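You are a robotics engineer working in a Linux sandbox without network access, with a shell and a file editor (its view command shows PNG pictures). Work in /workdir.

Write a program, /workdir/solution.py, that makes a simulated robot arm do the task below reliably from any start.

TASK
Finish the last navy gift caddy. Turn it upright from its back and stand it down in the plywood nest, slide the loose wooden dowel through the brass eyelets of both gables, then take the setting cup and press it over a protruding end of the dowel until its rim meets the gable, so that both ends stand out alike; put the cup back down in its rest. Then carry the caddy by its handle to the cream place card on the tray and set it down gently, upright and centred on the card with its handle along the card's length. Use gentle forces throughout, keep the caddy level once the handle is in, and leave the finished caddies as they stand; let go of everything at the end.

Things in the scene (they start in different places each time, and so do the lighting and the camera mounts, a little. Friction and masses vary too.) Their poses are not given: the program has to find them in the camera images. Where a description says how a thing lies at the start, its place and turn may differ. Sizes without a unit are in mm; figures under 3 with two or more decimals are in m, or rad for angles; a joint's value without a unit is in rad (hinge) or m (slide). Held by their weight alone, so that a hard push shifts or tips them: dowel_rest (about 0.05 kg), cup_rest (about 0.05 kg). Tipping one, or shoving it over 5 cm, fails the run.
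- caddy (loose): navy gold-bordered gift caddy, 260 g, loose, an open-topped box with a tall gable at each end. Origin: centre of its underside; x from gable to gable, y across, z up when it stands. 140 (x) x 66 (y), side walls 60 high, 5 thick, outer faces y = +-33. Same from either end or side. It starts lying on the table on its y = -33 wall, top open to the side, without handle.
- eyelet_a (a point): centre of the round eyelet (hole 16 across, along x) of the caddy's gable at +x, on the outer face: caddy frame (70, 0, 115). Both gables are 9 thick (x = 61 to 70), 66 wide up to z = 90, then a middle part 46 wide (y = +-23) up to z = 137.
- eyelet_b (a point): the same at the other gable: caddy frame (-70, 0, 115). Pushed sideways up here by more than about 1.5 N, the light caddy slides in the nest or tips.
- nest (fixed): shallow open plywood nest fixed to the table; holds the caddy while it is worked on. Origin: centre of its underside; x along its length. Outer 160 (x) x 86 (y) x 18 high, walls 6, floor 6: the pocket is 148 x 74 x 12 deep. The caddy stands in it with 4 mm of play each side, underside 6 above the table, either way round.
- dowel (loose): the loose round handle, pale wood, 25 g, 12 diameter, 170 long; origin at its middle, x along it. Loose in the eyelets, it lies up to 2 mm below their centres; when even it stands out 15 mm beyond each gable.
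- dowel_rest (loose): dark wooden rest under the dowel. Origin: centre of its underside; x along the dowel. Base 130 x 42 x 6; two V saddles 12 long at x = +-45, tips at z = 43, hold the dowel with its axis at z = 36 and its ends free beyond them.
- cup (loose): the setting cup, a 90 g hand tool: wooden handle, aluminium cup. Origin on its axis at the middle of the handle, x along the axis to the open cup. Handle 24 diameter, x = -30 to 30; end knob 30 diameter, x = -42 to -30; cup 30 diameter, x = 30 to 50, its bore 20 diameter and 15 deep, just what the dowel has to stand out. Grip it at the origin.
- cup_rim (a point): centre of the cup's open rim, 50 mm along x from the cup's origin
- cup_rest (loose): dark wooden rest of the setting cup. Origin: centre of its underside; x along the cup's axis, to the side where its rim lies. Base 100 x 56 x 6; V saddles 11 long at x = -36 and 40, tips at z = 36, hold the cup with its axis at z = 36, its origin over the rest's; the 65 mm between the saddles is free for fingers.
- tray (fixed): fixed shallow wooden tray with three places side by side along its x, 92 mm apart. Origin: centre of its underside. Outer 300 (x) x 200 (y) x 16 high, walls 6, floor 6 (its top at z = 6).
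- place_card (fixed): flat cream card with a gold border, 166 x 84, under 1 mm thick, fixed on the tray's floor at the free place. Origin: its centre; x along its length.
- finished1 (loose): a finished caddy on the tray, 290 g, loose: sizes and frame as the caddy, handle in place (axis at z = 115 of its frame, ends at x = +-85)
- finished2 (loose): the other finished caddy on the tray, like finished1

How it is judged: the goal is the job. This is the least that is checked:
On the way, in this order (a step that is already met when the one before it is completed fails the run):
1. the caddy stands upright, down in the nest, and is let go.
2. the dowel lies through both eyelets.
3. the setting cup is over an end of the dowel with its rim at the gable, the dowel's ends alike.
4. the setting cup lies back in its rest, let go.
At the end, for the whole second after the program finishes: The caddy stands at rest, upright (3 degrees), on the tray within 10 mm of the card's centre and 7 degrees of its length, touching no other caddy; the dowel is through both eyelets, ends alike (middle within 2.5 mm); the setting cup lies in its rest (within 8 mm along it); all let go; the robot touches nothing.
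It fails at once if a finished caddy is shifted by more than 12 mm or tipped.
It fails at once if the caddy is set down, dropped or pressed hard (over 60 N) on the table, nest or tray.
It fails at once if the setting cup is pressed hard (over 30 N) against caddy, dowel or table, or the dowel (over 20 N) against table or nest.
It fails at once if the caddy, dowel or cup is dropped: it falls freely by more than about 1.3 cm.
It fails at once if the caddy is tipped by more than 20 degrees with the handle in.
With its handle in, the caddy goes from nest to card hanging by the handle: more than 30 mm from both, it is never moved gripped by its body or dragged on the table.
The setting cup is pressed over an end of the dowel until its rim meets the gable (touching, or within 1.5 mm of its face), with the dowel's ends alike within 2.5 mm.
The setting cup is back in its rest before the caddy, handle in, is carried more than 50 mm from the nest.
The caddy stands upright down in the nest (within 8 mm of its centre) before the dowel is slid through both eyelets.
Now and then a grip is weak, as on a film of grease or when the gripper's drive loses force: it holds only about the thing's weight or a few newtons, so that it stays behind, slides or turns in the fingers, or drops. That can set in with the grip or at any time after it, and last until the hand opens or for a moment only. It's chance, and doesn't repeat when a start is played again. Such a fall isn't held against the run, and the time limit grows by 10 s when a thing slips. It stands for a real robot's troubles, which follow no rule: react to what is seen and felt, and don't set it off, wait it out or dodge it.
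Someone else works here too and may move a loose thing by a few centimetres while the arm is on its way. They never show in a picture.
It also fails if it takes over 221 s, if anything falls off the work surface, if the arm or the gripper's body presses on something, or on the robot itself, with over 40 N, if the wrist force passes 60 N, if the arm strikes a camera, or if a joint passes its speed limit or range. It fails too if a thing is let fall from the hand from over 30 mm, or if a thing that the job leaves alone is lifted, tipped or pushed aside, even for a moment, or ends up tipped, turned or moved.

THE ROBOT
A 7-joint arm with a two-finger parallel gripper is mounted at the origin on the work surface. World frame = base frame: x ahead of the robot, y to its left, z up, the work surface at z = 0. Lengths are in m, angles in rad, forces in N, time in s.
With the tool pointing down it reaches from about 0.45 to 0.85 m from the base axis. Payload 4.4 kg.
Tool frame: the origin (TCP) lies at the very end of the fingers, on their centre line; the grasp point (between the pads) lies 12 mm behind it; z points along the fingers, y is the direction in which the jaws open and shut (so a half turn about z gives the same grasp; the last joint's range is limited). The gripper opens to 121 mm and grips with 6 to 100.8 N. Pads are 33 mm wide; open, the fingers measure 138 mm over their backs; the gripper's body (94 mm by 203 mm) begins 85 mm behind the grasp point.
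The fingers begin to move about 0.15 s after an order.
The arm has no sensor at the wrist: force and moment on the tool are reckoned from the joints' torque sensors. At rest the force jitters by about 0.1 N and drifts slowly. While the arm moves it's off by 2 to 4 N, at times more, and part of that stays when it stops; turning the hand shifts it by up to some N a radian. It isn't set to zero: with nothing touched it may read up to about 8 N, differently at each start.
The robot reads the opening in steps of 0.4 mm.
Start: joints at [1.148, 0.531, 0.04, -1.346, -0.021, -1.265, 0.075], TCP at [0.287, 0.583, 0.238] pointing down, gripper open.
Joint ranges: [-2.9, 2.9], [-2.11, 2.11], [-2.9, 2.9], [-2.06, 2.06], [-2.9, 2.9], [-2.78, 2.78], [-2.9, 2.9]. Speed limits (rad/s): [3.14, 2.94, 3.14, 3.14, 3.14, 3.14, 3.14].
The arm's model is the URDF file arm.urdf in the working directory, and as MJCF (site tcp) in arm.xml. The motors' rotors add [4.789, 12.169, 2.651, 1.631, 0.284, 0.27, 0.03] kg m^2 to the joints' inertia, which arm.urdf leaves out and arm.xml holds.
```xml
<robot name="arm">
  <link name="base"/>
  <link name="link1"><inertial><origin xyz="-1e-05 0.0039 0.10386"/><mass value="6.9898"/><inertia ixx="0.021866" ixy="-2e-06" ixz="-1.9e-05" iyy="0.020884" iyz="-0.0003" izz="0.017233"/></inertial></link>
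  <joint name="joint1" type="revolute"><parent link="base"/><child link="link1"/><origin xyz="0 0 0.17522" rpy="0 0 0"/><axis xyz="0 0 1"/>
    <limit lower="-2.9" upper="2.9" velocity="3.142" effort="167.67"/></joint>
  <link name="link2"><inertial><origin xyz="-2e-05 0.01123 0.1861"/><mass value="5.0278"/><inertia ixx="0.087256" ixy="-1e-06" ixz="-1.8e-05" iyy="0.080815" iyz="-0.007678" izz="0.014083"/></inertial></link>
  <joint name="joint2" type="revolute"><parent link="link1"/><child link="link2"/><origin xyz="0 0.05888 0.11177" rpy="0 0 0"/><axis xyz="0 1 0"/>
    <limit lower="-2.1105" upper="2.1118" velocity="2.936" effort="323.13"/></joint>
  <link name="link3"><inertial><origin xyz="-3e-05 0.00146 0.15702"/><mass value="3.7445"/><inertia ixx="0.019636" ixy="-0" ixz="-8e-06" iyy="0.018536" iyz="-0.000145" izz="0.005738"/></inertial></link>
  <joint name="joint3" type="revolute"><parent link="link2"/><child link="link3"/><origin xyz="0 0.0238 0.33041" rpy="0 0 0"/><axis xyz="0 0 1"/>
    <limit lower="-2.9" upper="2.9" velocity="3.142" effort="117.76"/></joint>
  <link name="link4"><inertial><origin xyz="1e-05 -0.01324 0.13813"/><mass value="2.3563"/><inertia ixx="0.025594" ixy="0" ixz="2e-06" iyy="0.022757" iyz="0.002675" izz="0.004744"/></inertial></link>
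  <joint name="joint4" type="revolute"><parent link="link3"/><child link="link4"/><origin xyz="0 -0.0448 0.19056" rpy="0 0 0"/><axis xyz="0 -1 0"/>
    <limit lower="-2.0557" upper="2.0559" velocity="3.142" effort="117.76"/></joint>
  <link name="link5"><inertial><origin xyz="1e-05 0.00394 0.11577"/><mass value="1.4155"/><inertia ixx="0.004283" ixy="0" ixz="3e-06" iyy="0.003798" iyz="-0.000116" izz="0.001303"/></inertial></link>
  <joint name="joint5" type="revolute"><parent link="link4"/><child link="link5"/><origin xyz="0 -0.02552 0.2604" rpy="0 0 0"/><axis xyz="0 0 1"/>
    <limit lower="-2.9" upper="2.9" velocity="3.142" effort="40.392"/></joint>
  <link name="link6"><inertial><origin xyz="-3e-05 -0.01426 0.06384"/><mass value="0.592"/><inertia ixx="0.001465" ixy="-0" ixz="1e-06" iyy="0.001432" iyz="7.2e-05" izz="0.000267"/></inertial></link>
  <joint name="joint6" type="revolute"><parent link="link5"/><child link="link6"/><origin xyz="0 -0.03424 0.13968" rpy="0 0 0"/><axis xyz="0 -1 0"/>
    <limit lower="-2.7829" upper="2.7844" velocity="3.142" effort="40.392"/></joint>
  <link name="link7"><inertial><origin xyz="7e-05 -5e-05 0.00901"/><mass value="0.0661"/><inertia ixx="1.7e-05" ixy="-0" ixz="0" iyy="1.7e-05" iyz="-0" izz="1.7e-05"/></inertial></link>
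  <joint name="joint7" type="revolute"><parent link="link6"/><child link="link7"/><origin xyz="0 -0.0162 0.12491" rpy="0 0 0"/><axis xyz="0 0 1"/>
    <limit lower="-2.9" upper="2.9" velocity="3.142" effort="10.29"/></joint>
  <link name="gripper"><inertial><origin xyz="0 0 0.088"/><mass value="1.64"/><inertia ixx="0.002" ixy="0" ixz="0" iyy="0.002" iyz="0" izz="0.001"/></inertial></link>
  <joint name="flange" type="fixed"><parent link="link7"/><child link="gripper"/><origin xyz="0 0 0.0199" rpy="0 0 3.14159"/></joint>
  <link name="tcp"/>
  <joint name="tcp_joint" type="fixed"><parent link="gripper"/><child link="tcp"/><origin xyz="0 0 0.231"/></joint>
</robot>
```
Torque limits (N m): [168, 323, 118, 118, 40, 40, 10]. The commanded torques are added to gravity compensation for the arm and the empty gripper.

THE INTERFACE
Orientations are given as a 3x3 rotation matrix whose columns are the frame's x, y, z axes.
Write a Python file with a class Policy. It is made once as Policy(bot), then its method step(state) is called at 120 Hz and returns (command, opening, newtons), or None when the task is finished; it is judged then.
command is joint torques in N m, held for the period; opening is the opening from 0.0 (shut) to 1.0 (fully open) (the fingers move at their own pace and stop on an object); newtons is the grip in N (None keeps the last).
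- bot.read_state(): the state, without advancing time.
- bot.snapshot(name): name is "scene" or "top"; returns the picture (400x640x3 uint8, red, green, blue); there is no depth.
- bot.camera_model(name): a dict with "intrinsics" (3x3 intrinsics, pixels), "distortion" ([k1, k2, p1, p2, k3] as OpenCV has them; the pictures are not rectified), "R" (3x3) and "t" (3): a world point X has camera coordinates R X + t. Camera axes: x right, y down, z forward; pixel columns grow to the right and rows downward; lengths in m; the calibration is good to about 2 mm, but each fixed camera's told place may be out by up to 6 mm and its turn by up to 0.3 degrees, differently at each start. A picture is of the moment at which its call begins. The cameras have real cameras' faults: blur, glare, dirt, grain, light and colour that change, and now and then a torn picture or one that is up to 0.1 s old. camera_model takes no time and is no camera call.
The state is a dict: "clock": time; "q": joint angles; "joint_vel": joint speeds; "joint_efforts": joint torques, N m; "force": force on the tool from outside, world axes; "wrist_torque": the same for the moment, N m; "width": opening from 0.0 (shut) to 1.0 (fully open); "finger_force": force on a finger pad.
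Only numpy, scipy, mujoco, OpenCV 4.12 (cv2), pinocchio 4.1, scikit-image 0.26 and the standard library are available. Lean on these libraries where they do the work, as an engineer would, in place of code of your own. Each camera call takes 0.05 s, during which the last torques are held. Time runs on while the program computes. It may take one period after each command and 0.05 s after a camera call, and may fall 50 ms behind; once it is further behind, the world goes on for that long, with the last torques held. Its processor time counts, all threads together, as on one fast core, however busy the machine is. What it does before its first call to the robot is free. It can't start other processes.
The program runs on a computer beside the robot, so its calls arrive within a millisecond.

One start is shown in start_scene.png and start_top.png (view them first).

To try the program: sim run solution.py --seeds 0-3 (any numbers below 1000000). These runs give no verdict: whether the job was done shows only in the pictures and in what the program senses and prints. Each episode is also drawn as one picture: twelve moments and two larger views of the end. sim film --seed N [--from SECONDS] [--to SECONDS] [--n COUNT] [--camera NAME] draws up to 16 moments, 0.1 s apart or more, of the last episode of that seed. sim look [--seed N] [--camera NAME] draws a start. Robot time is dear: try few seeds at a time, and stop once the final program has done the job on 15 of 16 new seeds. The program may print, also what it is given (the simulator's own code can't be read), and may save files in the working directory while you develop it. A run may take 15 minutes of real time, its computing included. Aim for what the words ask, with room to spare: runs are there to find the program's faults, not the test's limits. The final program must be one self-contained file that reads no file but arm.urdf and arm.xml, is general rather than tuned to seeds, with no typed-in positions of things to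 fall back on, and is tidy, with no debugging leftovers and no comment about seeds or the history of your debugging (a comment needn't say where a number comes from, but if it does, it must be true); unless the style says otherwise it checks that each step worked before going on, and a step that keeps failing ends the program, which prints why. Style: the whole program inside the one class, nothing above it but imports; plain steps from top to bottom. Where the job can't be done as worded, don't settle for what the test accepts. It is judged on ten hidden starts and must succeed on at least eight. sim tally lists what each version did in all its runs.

```bash
cd /workdir; ls -la; cat arm.xml; sim --help; nproc
```

View /workdir/start_scene.png

View /workdir/start_top.png

```text
total 552
drwxr-xr-x  3 agent agent   4096 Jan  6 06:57 .
drwxr-xr-x 23 root  root    4096 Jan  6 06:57 ..
-rw-r--r--  1 agent agent   3484 Jan  1  1970 arm.urdf
-rw-r--r--  1 agent agent   2417 Jan  1  1970 arm.xml
drwxr-xr-x  2 agent agent   4096 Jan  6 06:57 pics
-rw-r--r--  1 agent agent 305829 Jan  1  1970 start_scene.png
-rw-r--r--  1 agent agent 236136 Jan  1  1970 start_top.png
<mujoco model="arm">
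  <compiler angle="radian" eulerseq="XYZ"/>
  <worldbody>
    <body name="link1" pos="0 0 0.17522" euler="0 0 0">
      <joint name="joint1" axis="0 0 1" range="-2.9 2.9" armature="4.79"/>
      <inertial pos="-1e-05 0.0039 0.10386" mass="6.9898" fullinertia="0.021866 0.020884 0.017233 -2e-06 -1.9e-05 -0.0003"/>
      <body name="link2" pos="0 0.05888 0.11177" euler="0 0 0">
        <joint name="joint2" axis="0 1 0" range="-2.1105 2.1118" armature="12.2"/>
        <inertial pos="-2e-05 0.01123 0.1861" mass="5.0278" fullinertia="0.087256 0.080815 0.014083 -1e-06 -1.8e-05 -0.007678"/>
        <body name="link3" pos="0 0.0238 0.33041" euler="0 0 0">
          <joint name="joint3" axis="0 0 1" range="-2.9 2.9" armature="2.65"/>
          <inertial pos="-3e-05 0.00146 0.15702" mass="3.7445" fullinertia="0.019636 0.018536 0.005738 -0 -8e-06 -0.000145"/>
          <body name="link4" pos="0 -0.0448 0.19056" euler="0 0 0">
            <joint name="joint4" axis="0 -1 0" range="-2.0557 2.0559" armature="1.63"/>
            <inertial pos="1e-05 -0.01324 0.13813" mass="2.3563" fullinertia="0.025594 0.022757 0.004744 0 2e-06 0.002675"/>
            <body name="link5" pos="0 -0.02552 0.2604" euler="0 0 0">
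              <joint name="joint5" axis="0 0 1" range="-2.9 2.9" armature="0.284"/>
              <inertial pos="1e-05 0.00394 0.11577" mass="1.4155" fullinertia="0.004283 0.003798 0.001303 0 3e-06 -0.000116"/>
              <body name="link6" pos="0 -0.03424 0.13968" euler="0 0 0">
                <joint name="joint6" axis="0 -1 0" range="-2.7829 2.7844" armature="0.27"/>
                <inertial pos="-3e-05 -0.01426 0.06384" mass="0.592" fullinertia="0.001465 0.001432 0.000267 -0 1e-06 7.2e-05"/>
                <body name="link7" pos="0 -0.0162 0.12491" euler="0 0 0">
                  <joint name="joint7" axis="0 0 1" range="-2.9 2.9" armature="0.0303"/>
                  <inertial pos="7e-05 -5e-05 0.00901" mass="0.0661" fullinertia="1.7e-05 1.7e-05 1.7e-05 -0 0 -0"/>
                  <body name="gripper" pos="0 0 0.0199" euler="0 0 3.14159">
                    <inertial pos="0 0 0.088" mass="1.64" diaginertia="0.002 0.002 0.001"/>
                    <site name="tcp" pos="0 0 0.231"/>
                  </body>
                </body>
              </body>
            </body>
          </body>
        </body>
      </body>
    </body>
  </worldbody>
</mujoco>usage: sim [-h] {run,look,film,tally} ...

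positional arguments:
  {run,look,film,tally}

options:
  -h, --help            show this help message and exit
4
```

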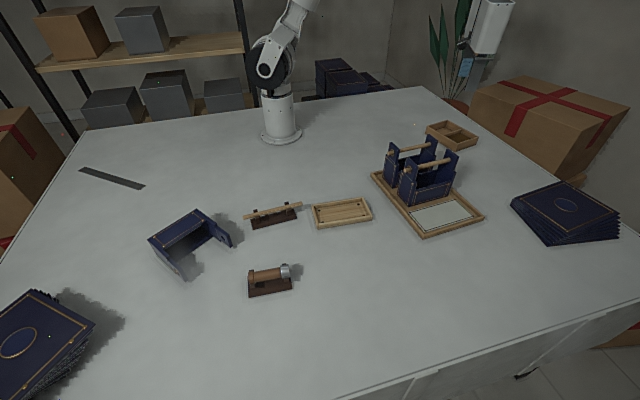

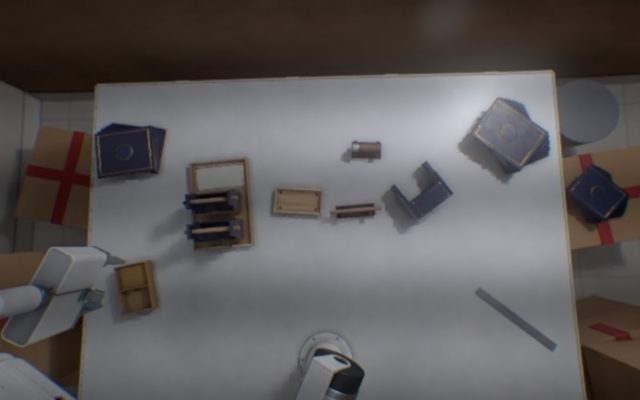

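```bash
cd /workdir; for c in run look film tally; do sim $c --help; done; ls pics; sim tally; python -c "import mujoco,sys;print(mujoco.__version__,sys.version)"; python -c "import matplotlib; print('mpl')"; pip list 2>/dev/null
```

```text
usage: sim run [-h] [--seeds SEEDS] [--film] program

positional arguments:
  program

options:
  -h, --help     show this help message and exit
  --seeds SEEDS
  --film
usage: sim look [-h] [--seed SEED] [--camera CAMERA]

options:
  -h, --help       show this help message and exit
  --seed SEED
  --camera CAMERA
usage: sim film [-h] [--seed SEED] [--from START] [--to STOP] [--n N]
                [--camera CAMERA]

options:
  -h, --help       show this help message and exit
  --seed SEED
  --from START
  --to STOP
  --n N
  --camera CAMERA
usage: sim tally [-h] [program]

positional arguments:
  program

options:
  -h, --help  show this help message and exit
no runs yet
3.10.0 3.13.15 (main, Aug  5 2026, 12:25:43) [GCC 15.3.0]
Traceback (most recent call last):
  File "<string>", line 1, in <module>
    import matplotlib; print('mpl')
    ^^^^^^^^^^^^^^^^^
ModuleNotFoundError: No module named 'matplotlib'
```

```bash
cd /workdir; for s in 1 2 3 4 5 6; do sim look --seed $s; done; ls -la pics
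```

```text
picture: /workdir/pics/look_1.png
picture: /workdir/pics/look_2.png
picture: /workdir/pics/look_3.png
picture: /workdir/pics/look_4.png
picture: /workdir/pics/look_5.png
picture: /workdir/pics/look_6.png
total 2016
drwxr-xr-x 2 agent agent   4096 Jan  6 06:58 .
drwxr-xr-x 3 agent agent   4096 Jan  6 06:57 ..
-rw-r--r-- 1 agent agent 291912 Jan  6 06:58 look_1.png
-rw-r--r-- 1 agent agent 304684 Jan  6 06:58 look_2.png
-rw-r--r-- 1 agent agent 302987 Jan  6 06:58 look_3.png
-rw-r--r-- 1 agent agent 300742 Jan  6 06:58 look_4.png
-rw-r--r-- 1 agent agent 450703 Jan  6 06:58 look_5.png
-rw-r--r-- 1 agent agent 392365 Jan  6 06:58 look_6.png
```

```bash
cd /workdir; for s in 1 2 3 4 5 6 7 8 9 10 11 12; do sim look --seed $s --camera top; cp pics/look_$s*.png /tmp/ ; done; ls pics
```

View /workdir/pics/look_5.png

```text
picture: /workdir/pics/look_7.png
picture: /workdir/pics/look_8.png
picture: /workdir/pics/look_9.png
picture: /workdir/pics/look_10.png
picture: /workdir/pics/look_11.png
picture: /workdir/pics/look_12.png
picture: /workdir/pics/look_13.png
picture: /workdir/pics/look_14.png
picture: /workdir/pics/look_15.png
picture: /workdir/pics/look_16.png
picture: /workdir/pics/look_17.png
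picture: /workdir/pics/look_18.png
look_1.png
look_10.png
look_11.png
look_12.png
look_13.png
look_14.png
look_15.png
look_16.png
look_17.png
look_18.png
look_2.png
look_3.png
look_4.png
look_5.png
look_6.png
look_7.png
look_8.png
look_9.png
```

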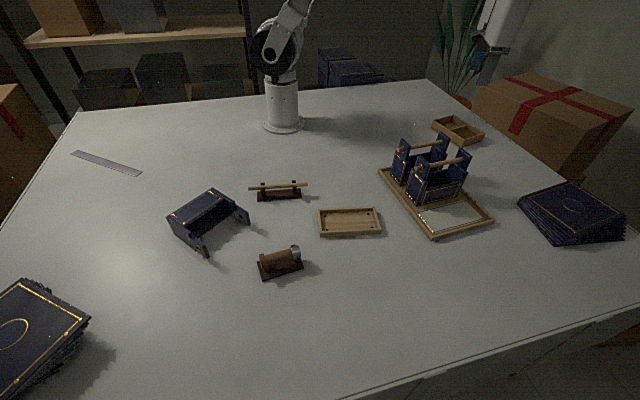

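```bash
cd /workdir; python -c "
import cv2,numpy as np
im=[cv2.imread(f'pics/look_{i}.png')[90:310,120:520] for i in range(7,19)]
im=[cv2.resize(i,None,fx=1.5,fy=1.5,interpolation=cv2.INTER_CUBIC) for i in im]
cv2.imwrite('/tmp/m.png',np.vstack([np.hstack(im[i:i+3]) for i in range(0,12,3)]))
im=[cv2.imread(f'pics/look_{i}.png')[100:330,120:520] for i in range(1,7)]
im=[cv2.resize(i,None,fx=2,fy=2,interpolation=cv2.INTER_CUBIC) for i in im]
cv2.imwrite('/tmp/m2.png',np.vstack([np.hstack(im[i:i+2]) for i in range(0,6,2)]))
"
```

View /tmp/m.png

View /tmp/m2.png

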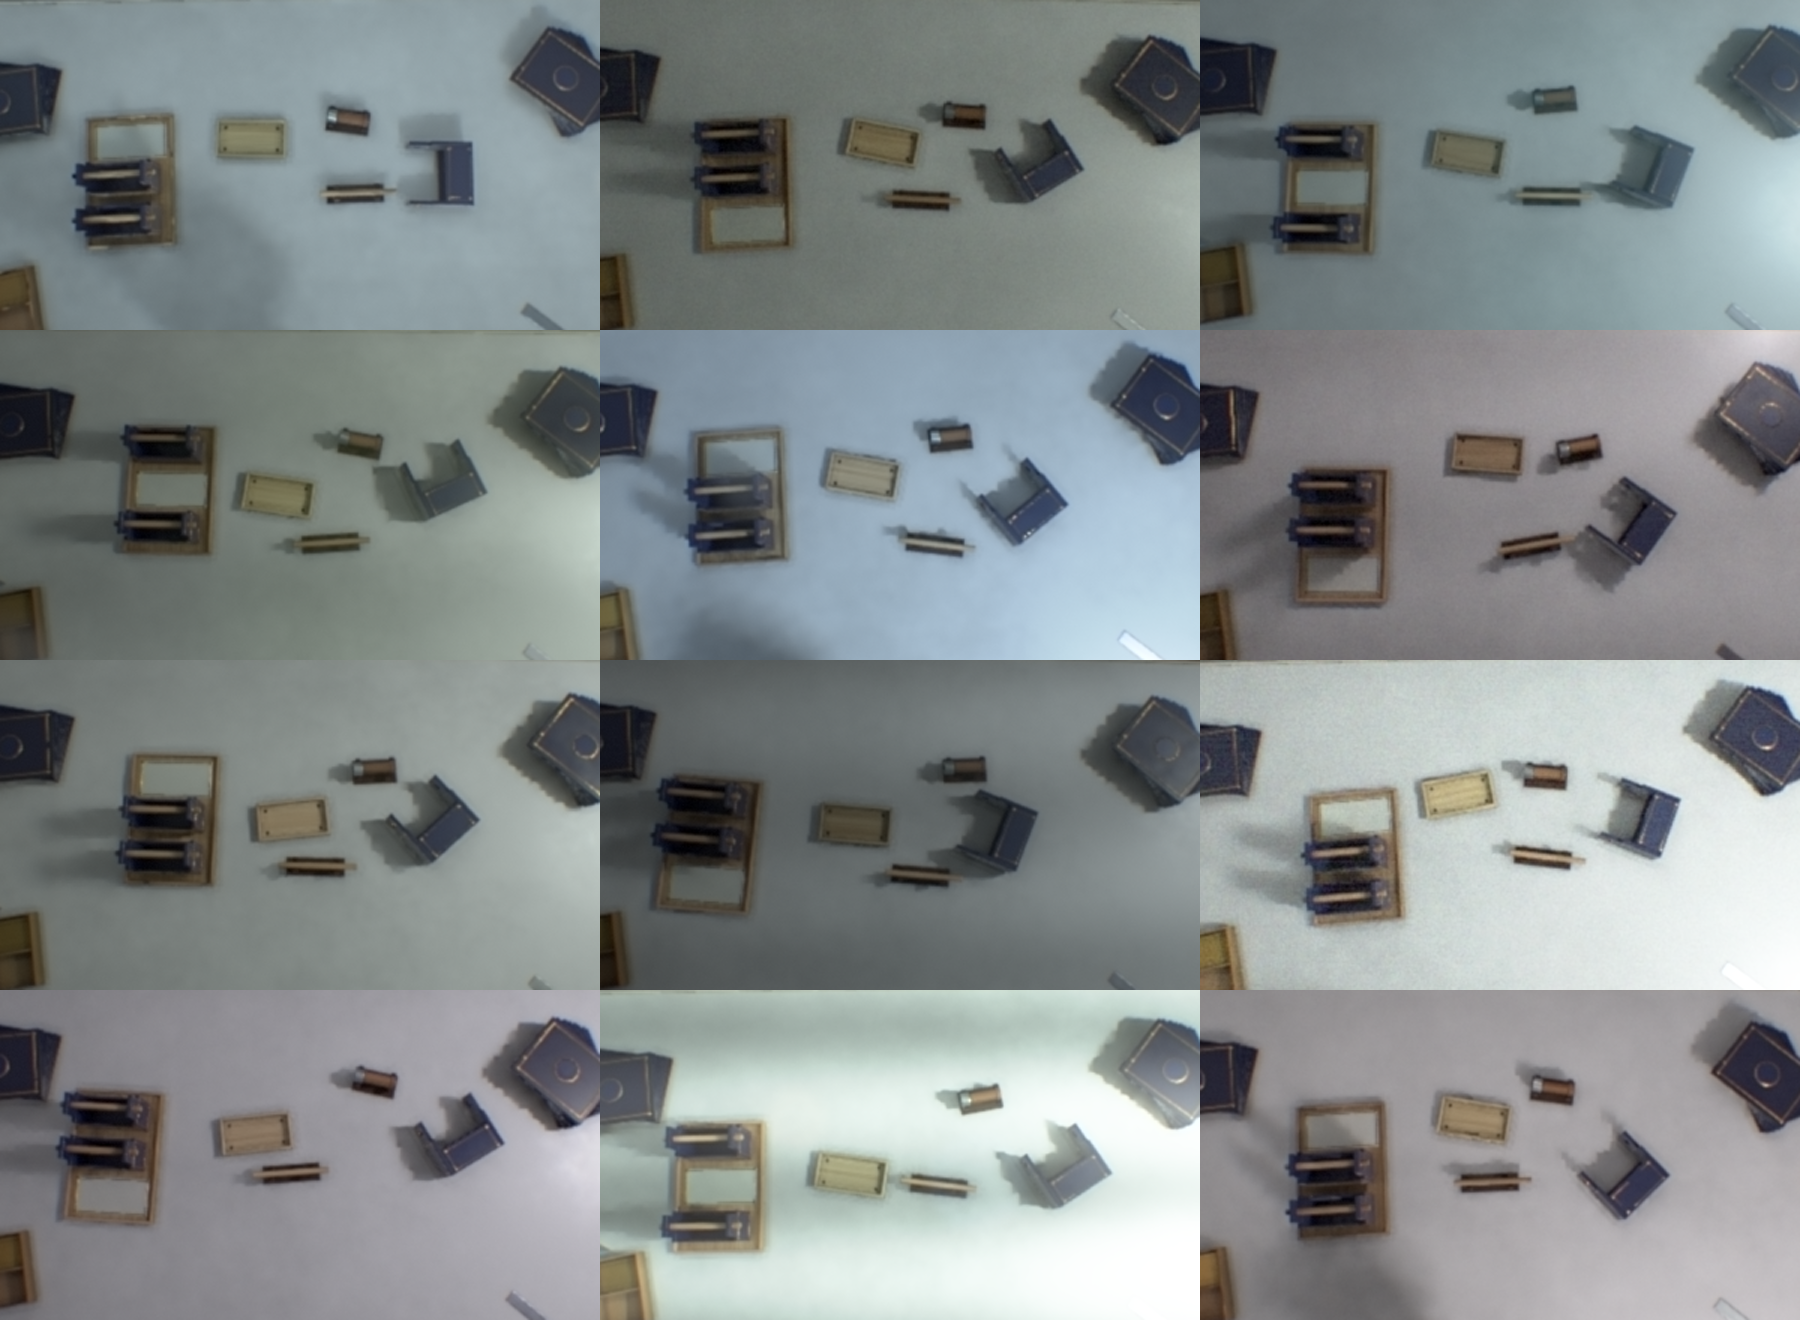

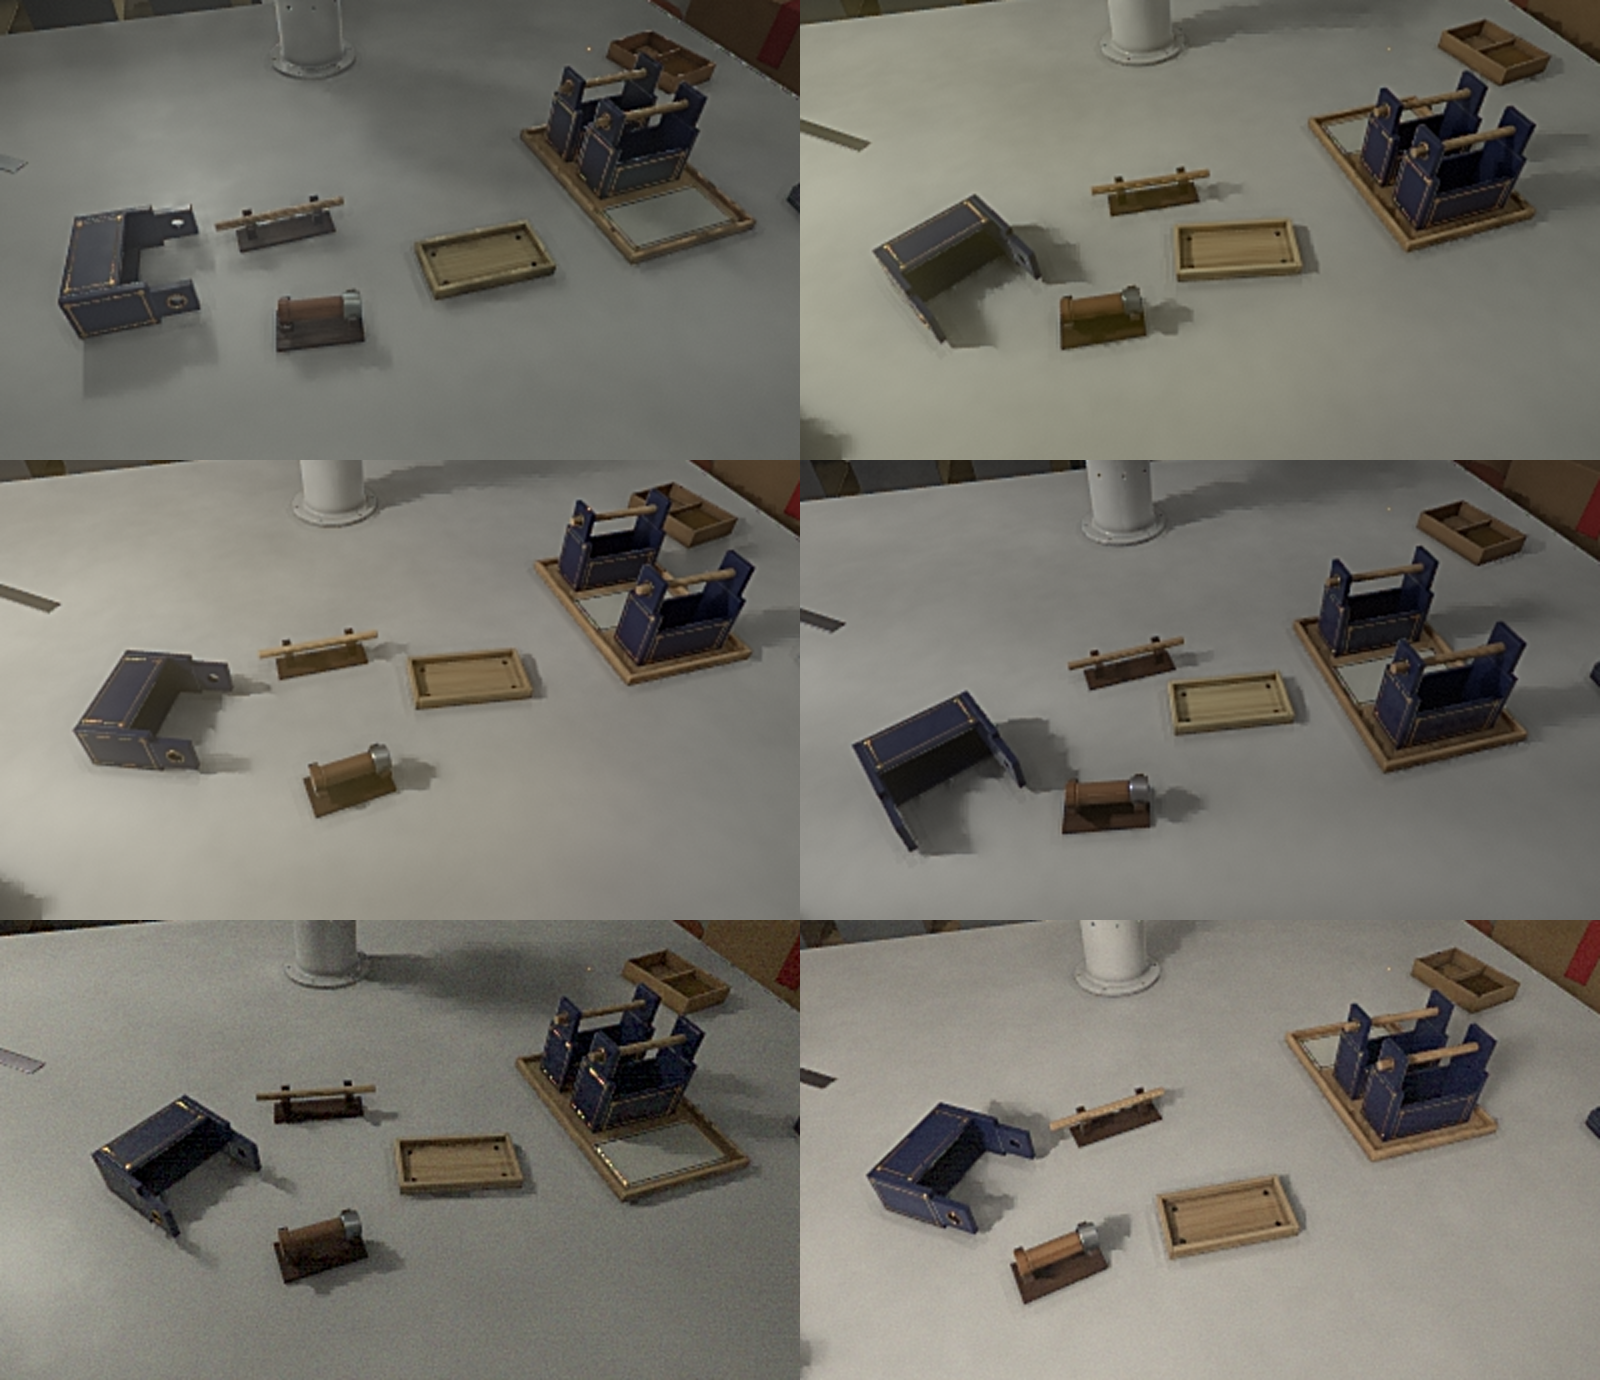

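```bash
mkdir -p /workdir/dev/data; cd /workdir; cat > dev/grab.py <<'E'
import numpy as np, pickle, time
class Policy:
    def __init__(s,bot):
        s.bot=bot; s.n=0
    def step(s,st):
        b=s.bot
        d={'cam':{c:b.camera_model(c) for c in('top','scene')},'im':{'top':[],'scene':[]},'st':st}
        for i in range(4):
            for c in('top','scene'): d['im'][c].append(b.snapshot(c))
        d['st2']=b.read_state()
        k='%06d'%(int(abs(d['cam']['top']['t'][0])*1e9)%1000000)
        pickle.dump(d,open(f'/workdir/dev/data/s_{k}.pkl','wb'))
        print('KEY',k); 
        np.set_printoptions(precision=4,suppress=True)
        print(d['cam']);print(st);print(d['st2'])
        return None
E
time sim run dev/grab.py --seeds 0-1; ls dev/data pics
```

```text
seed 0: ran (1.7 s)
  peaks (forces smoothed over 0.04 s; joint_speed as a share of its limit): {'wrist_N': 0.03, 'joint_speed': 0.0}
  printed:
    KEY 524385
    {'top': {'intrinsics': array([[354.7667,   0.    , 319.5   ],
           [  0.    , 354.7667, 199.5   ],
           [  0.    ,   0.    ,   1.    ]]), 'distortion': array([-0.05,  0.06,  0.  ,  0.  ,  0.  ]), 'R': array([[-0.0073, -1.    ,  0.0019],
           [-0.9901,  0.007 , -0.1401],
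           [ 0.1401, -0.0029, -0.9901]]), 't': array([-0.0125,  0.5387,  1.1195])}, 'scene': {'intrinsics': array([[291.0111,   0.    , 317.7278],
           [  0.    , 291.0111, 204.2333],
           [  0.    ,   0.    ,   1.    ]]), 'distortion': array([0., 0., 0., 0., 0.]), 'R': array([[ 0.2543,  0.9671,  0.0049],
           [ 0.6824, -0.1759, -0.7095],
           [-0.6853,  0.1838, -0.7047]]), 't': array([-0.1314, -0.3241,  1.1726])}}
    {'clock': 0.0, 'q': array([ 1.1483,  0.5319,  0.0404, -1.3465, -0.0213, -1.265 ,  0.0754]), 'joint_vel': array([-0.0029, -0.0012, -0.0024, -0.0001,  0.0014,  0.0044,  0.0004]), 'joint_efforts': array([  0.5152, -48.539 ,  -1.9628,  16.9327,  -0.8061,  -0.7515,
            -0.115 ]), 'force': array([ 1.6739,  2.0067, -3.284 ]), 'wrist_torque': array([ 0.2335, -0.4055, -0.1307]), 'finger_force': 0.0, 'width': 1.000090819022457}
    {'clock': 0.4, 'q': array([ 1.1483,  0.5319,  0.0404, -1.3465, -0.0213, -1.265 ,  0.0754]), 'joint_vel': array([-0.0012, -0.0011,  0.003 , -0.0009, -0.0008,  0.0028,  0.0021]), 'joint_efforts': array([  0.5321, -48.45  ,  -1.9495,  16.8698,  -0.7904,  -0.6904,
            -0.1182]), 'force': array([ 1.6889,  1.8857, -3.2881]), 'wrist_torque': array([ 0.2071, -0.3894, -0.1215]), 'finger_force': 0.0, 'width': 1.000090819022457}
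seed 1: ran (1.7 s)
  peaks (forces smoothed over 0.04 s; joint_speed as a share of its limit): {'wrist_N': 0.03, 'joint_speed': 0.0}
  printed:
    KEY 199475
    {'top': {'intrinsics': array([[354.7667,   0.    , 319.5   ],
           [  0.    , 354.7667, 199.5   ],
           [  0.    ,   0.    ,   1.    ]]), 'distortion': array([-0.05,  0.06,  0.  ,  0.  ,  0.  ]), 'R': array([[-0.02  , -0.9998, -0.0038],
           [-0.9886,  0.0203, -0.1489],
           [ 0.1489,  0.0007, -0.9888]]), 't': array([0.0092, 0.5343, 1.1381])}, 'scene': {'intrinsics': array([[291.0111,   0.    , 317.7278],
           [  0.    , 291.0111, 204.2333],
           [  0.    ,   0.    ,   1.    ]]), 'distortion': array([0., 0., 0., 0., 0.]), 'R': array([[ 0.302 ,  0.9533,  0.0079],
           [ 0.6456, -0.1984, -0.7374],
           [-0.7014,  0.2278, -0.6754]]), 't': array([-0.1658, -0.3061,  1.1595])}}
    {'clock': 0.0, 'q': array([ 1.1483,  0.5319,  0.0404, -1.3465, -0.0213, -1.265 ,  0.0754]), 'joint_vel': array([-0.0025, -0.0001,  0.0031,  0.0024,  0.0017,  0.0022,  0.0013]), 'joint_efforts': array([  0.9197, -46.5538,  -1.2922,  17.8734,  -1.0121,   0.4927,
            -0.1442]), 'force': array([-0.0356, -2.7761, -0.8701]), 'wrist_torque': array([-0.1198,  0.0394, -0.152 ]), 'finger_force': 0.0, 'width': 1.000090819022457}
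    {'clock': 0.4, 'q': array([ 1.1483,  0.5319,  0.0404, -1.3465, -0.0213, -1.265 ,  0.0754]), 'joint_vel': array([ 0.0011,  0.0022,  0.0019, -0.0024,  0.0015,  0.0014, -0.0026]), 'joint_efforts': array([  0.885 , -46.5193,  -1.3474,  17.7637,  -1.0346,   0.4833,
            -0.1636]), 'force': array([-0.0092, -2.7196, -0.9578]), 'wrist_torque': array([-0.1281,  0.0432, -0.14  ]), 'finger_force': 0.0, 'width': 1.000090819022457}
2 run
dev/data:
s_199475.pkl
s_524385.pkl

pics:
look_1.png
look_10.png
look_11.png
look_12.png
look_13.png
look_14.png
look_15.png
look_16.png
look_17.png
look_18.png
look_2.png
look_3.png
look_4.png
look_5.png
look_6.png
look_7.png
look_8.png
look_9.png

real	0m6.741s
user	0m0.038s
sys	0m0.011s
```

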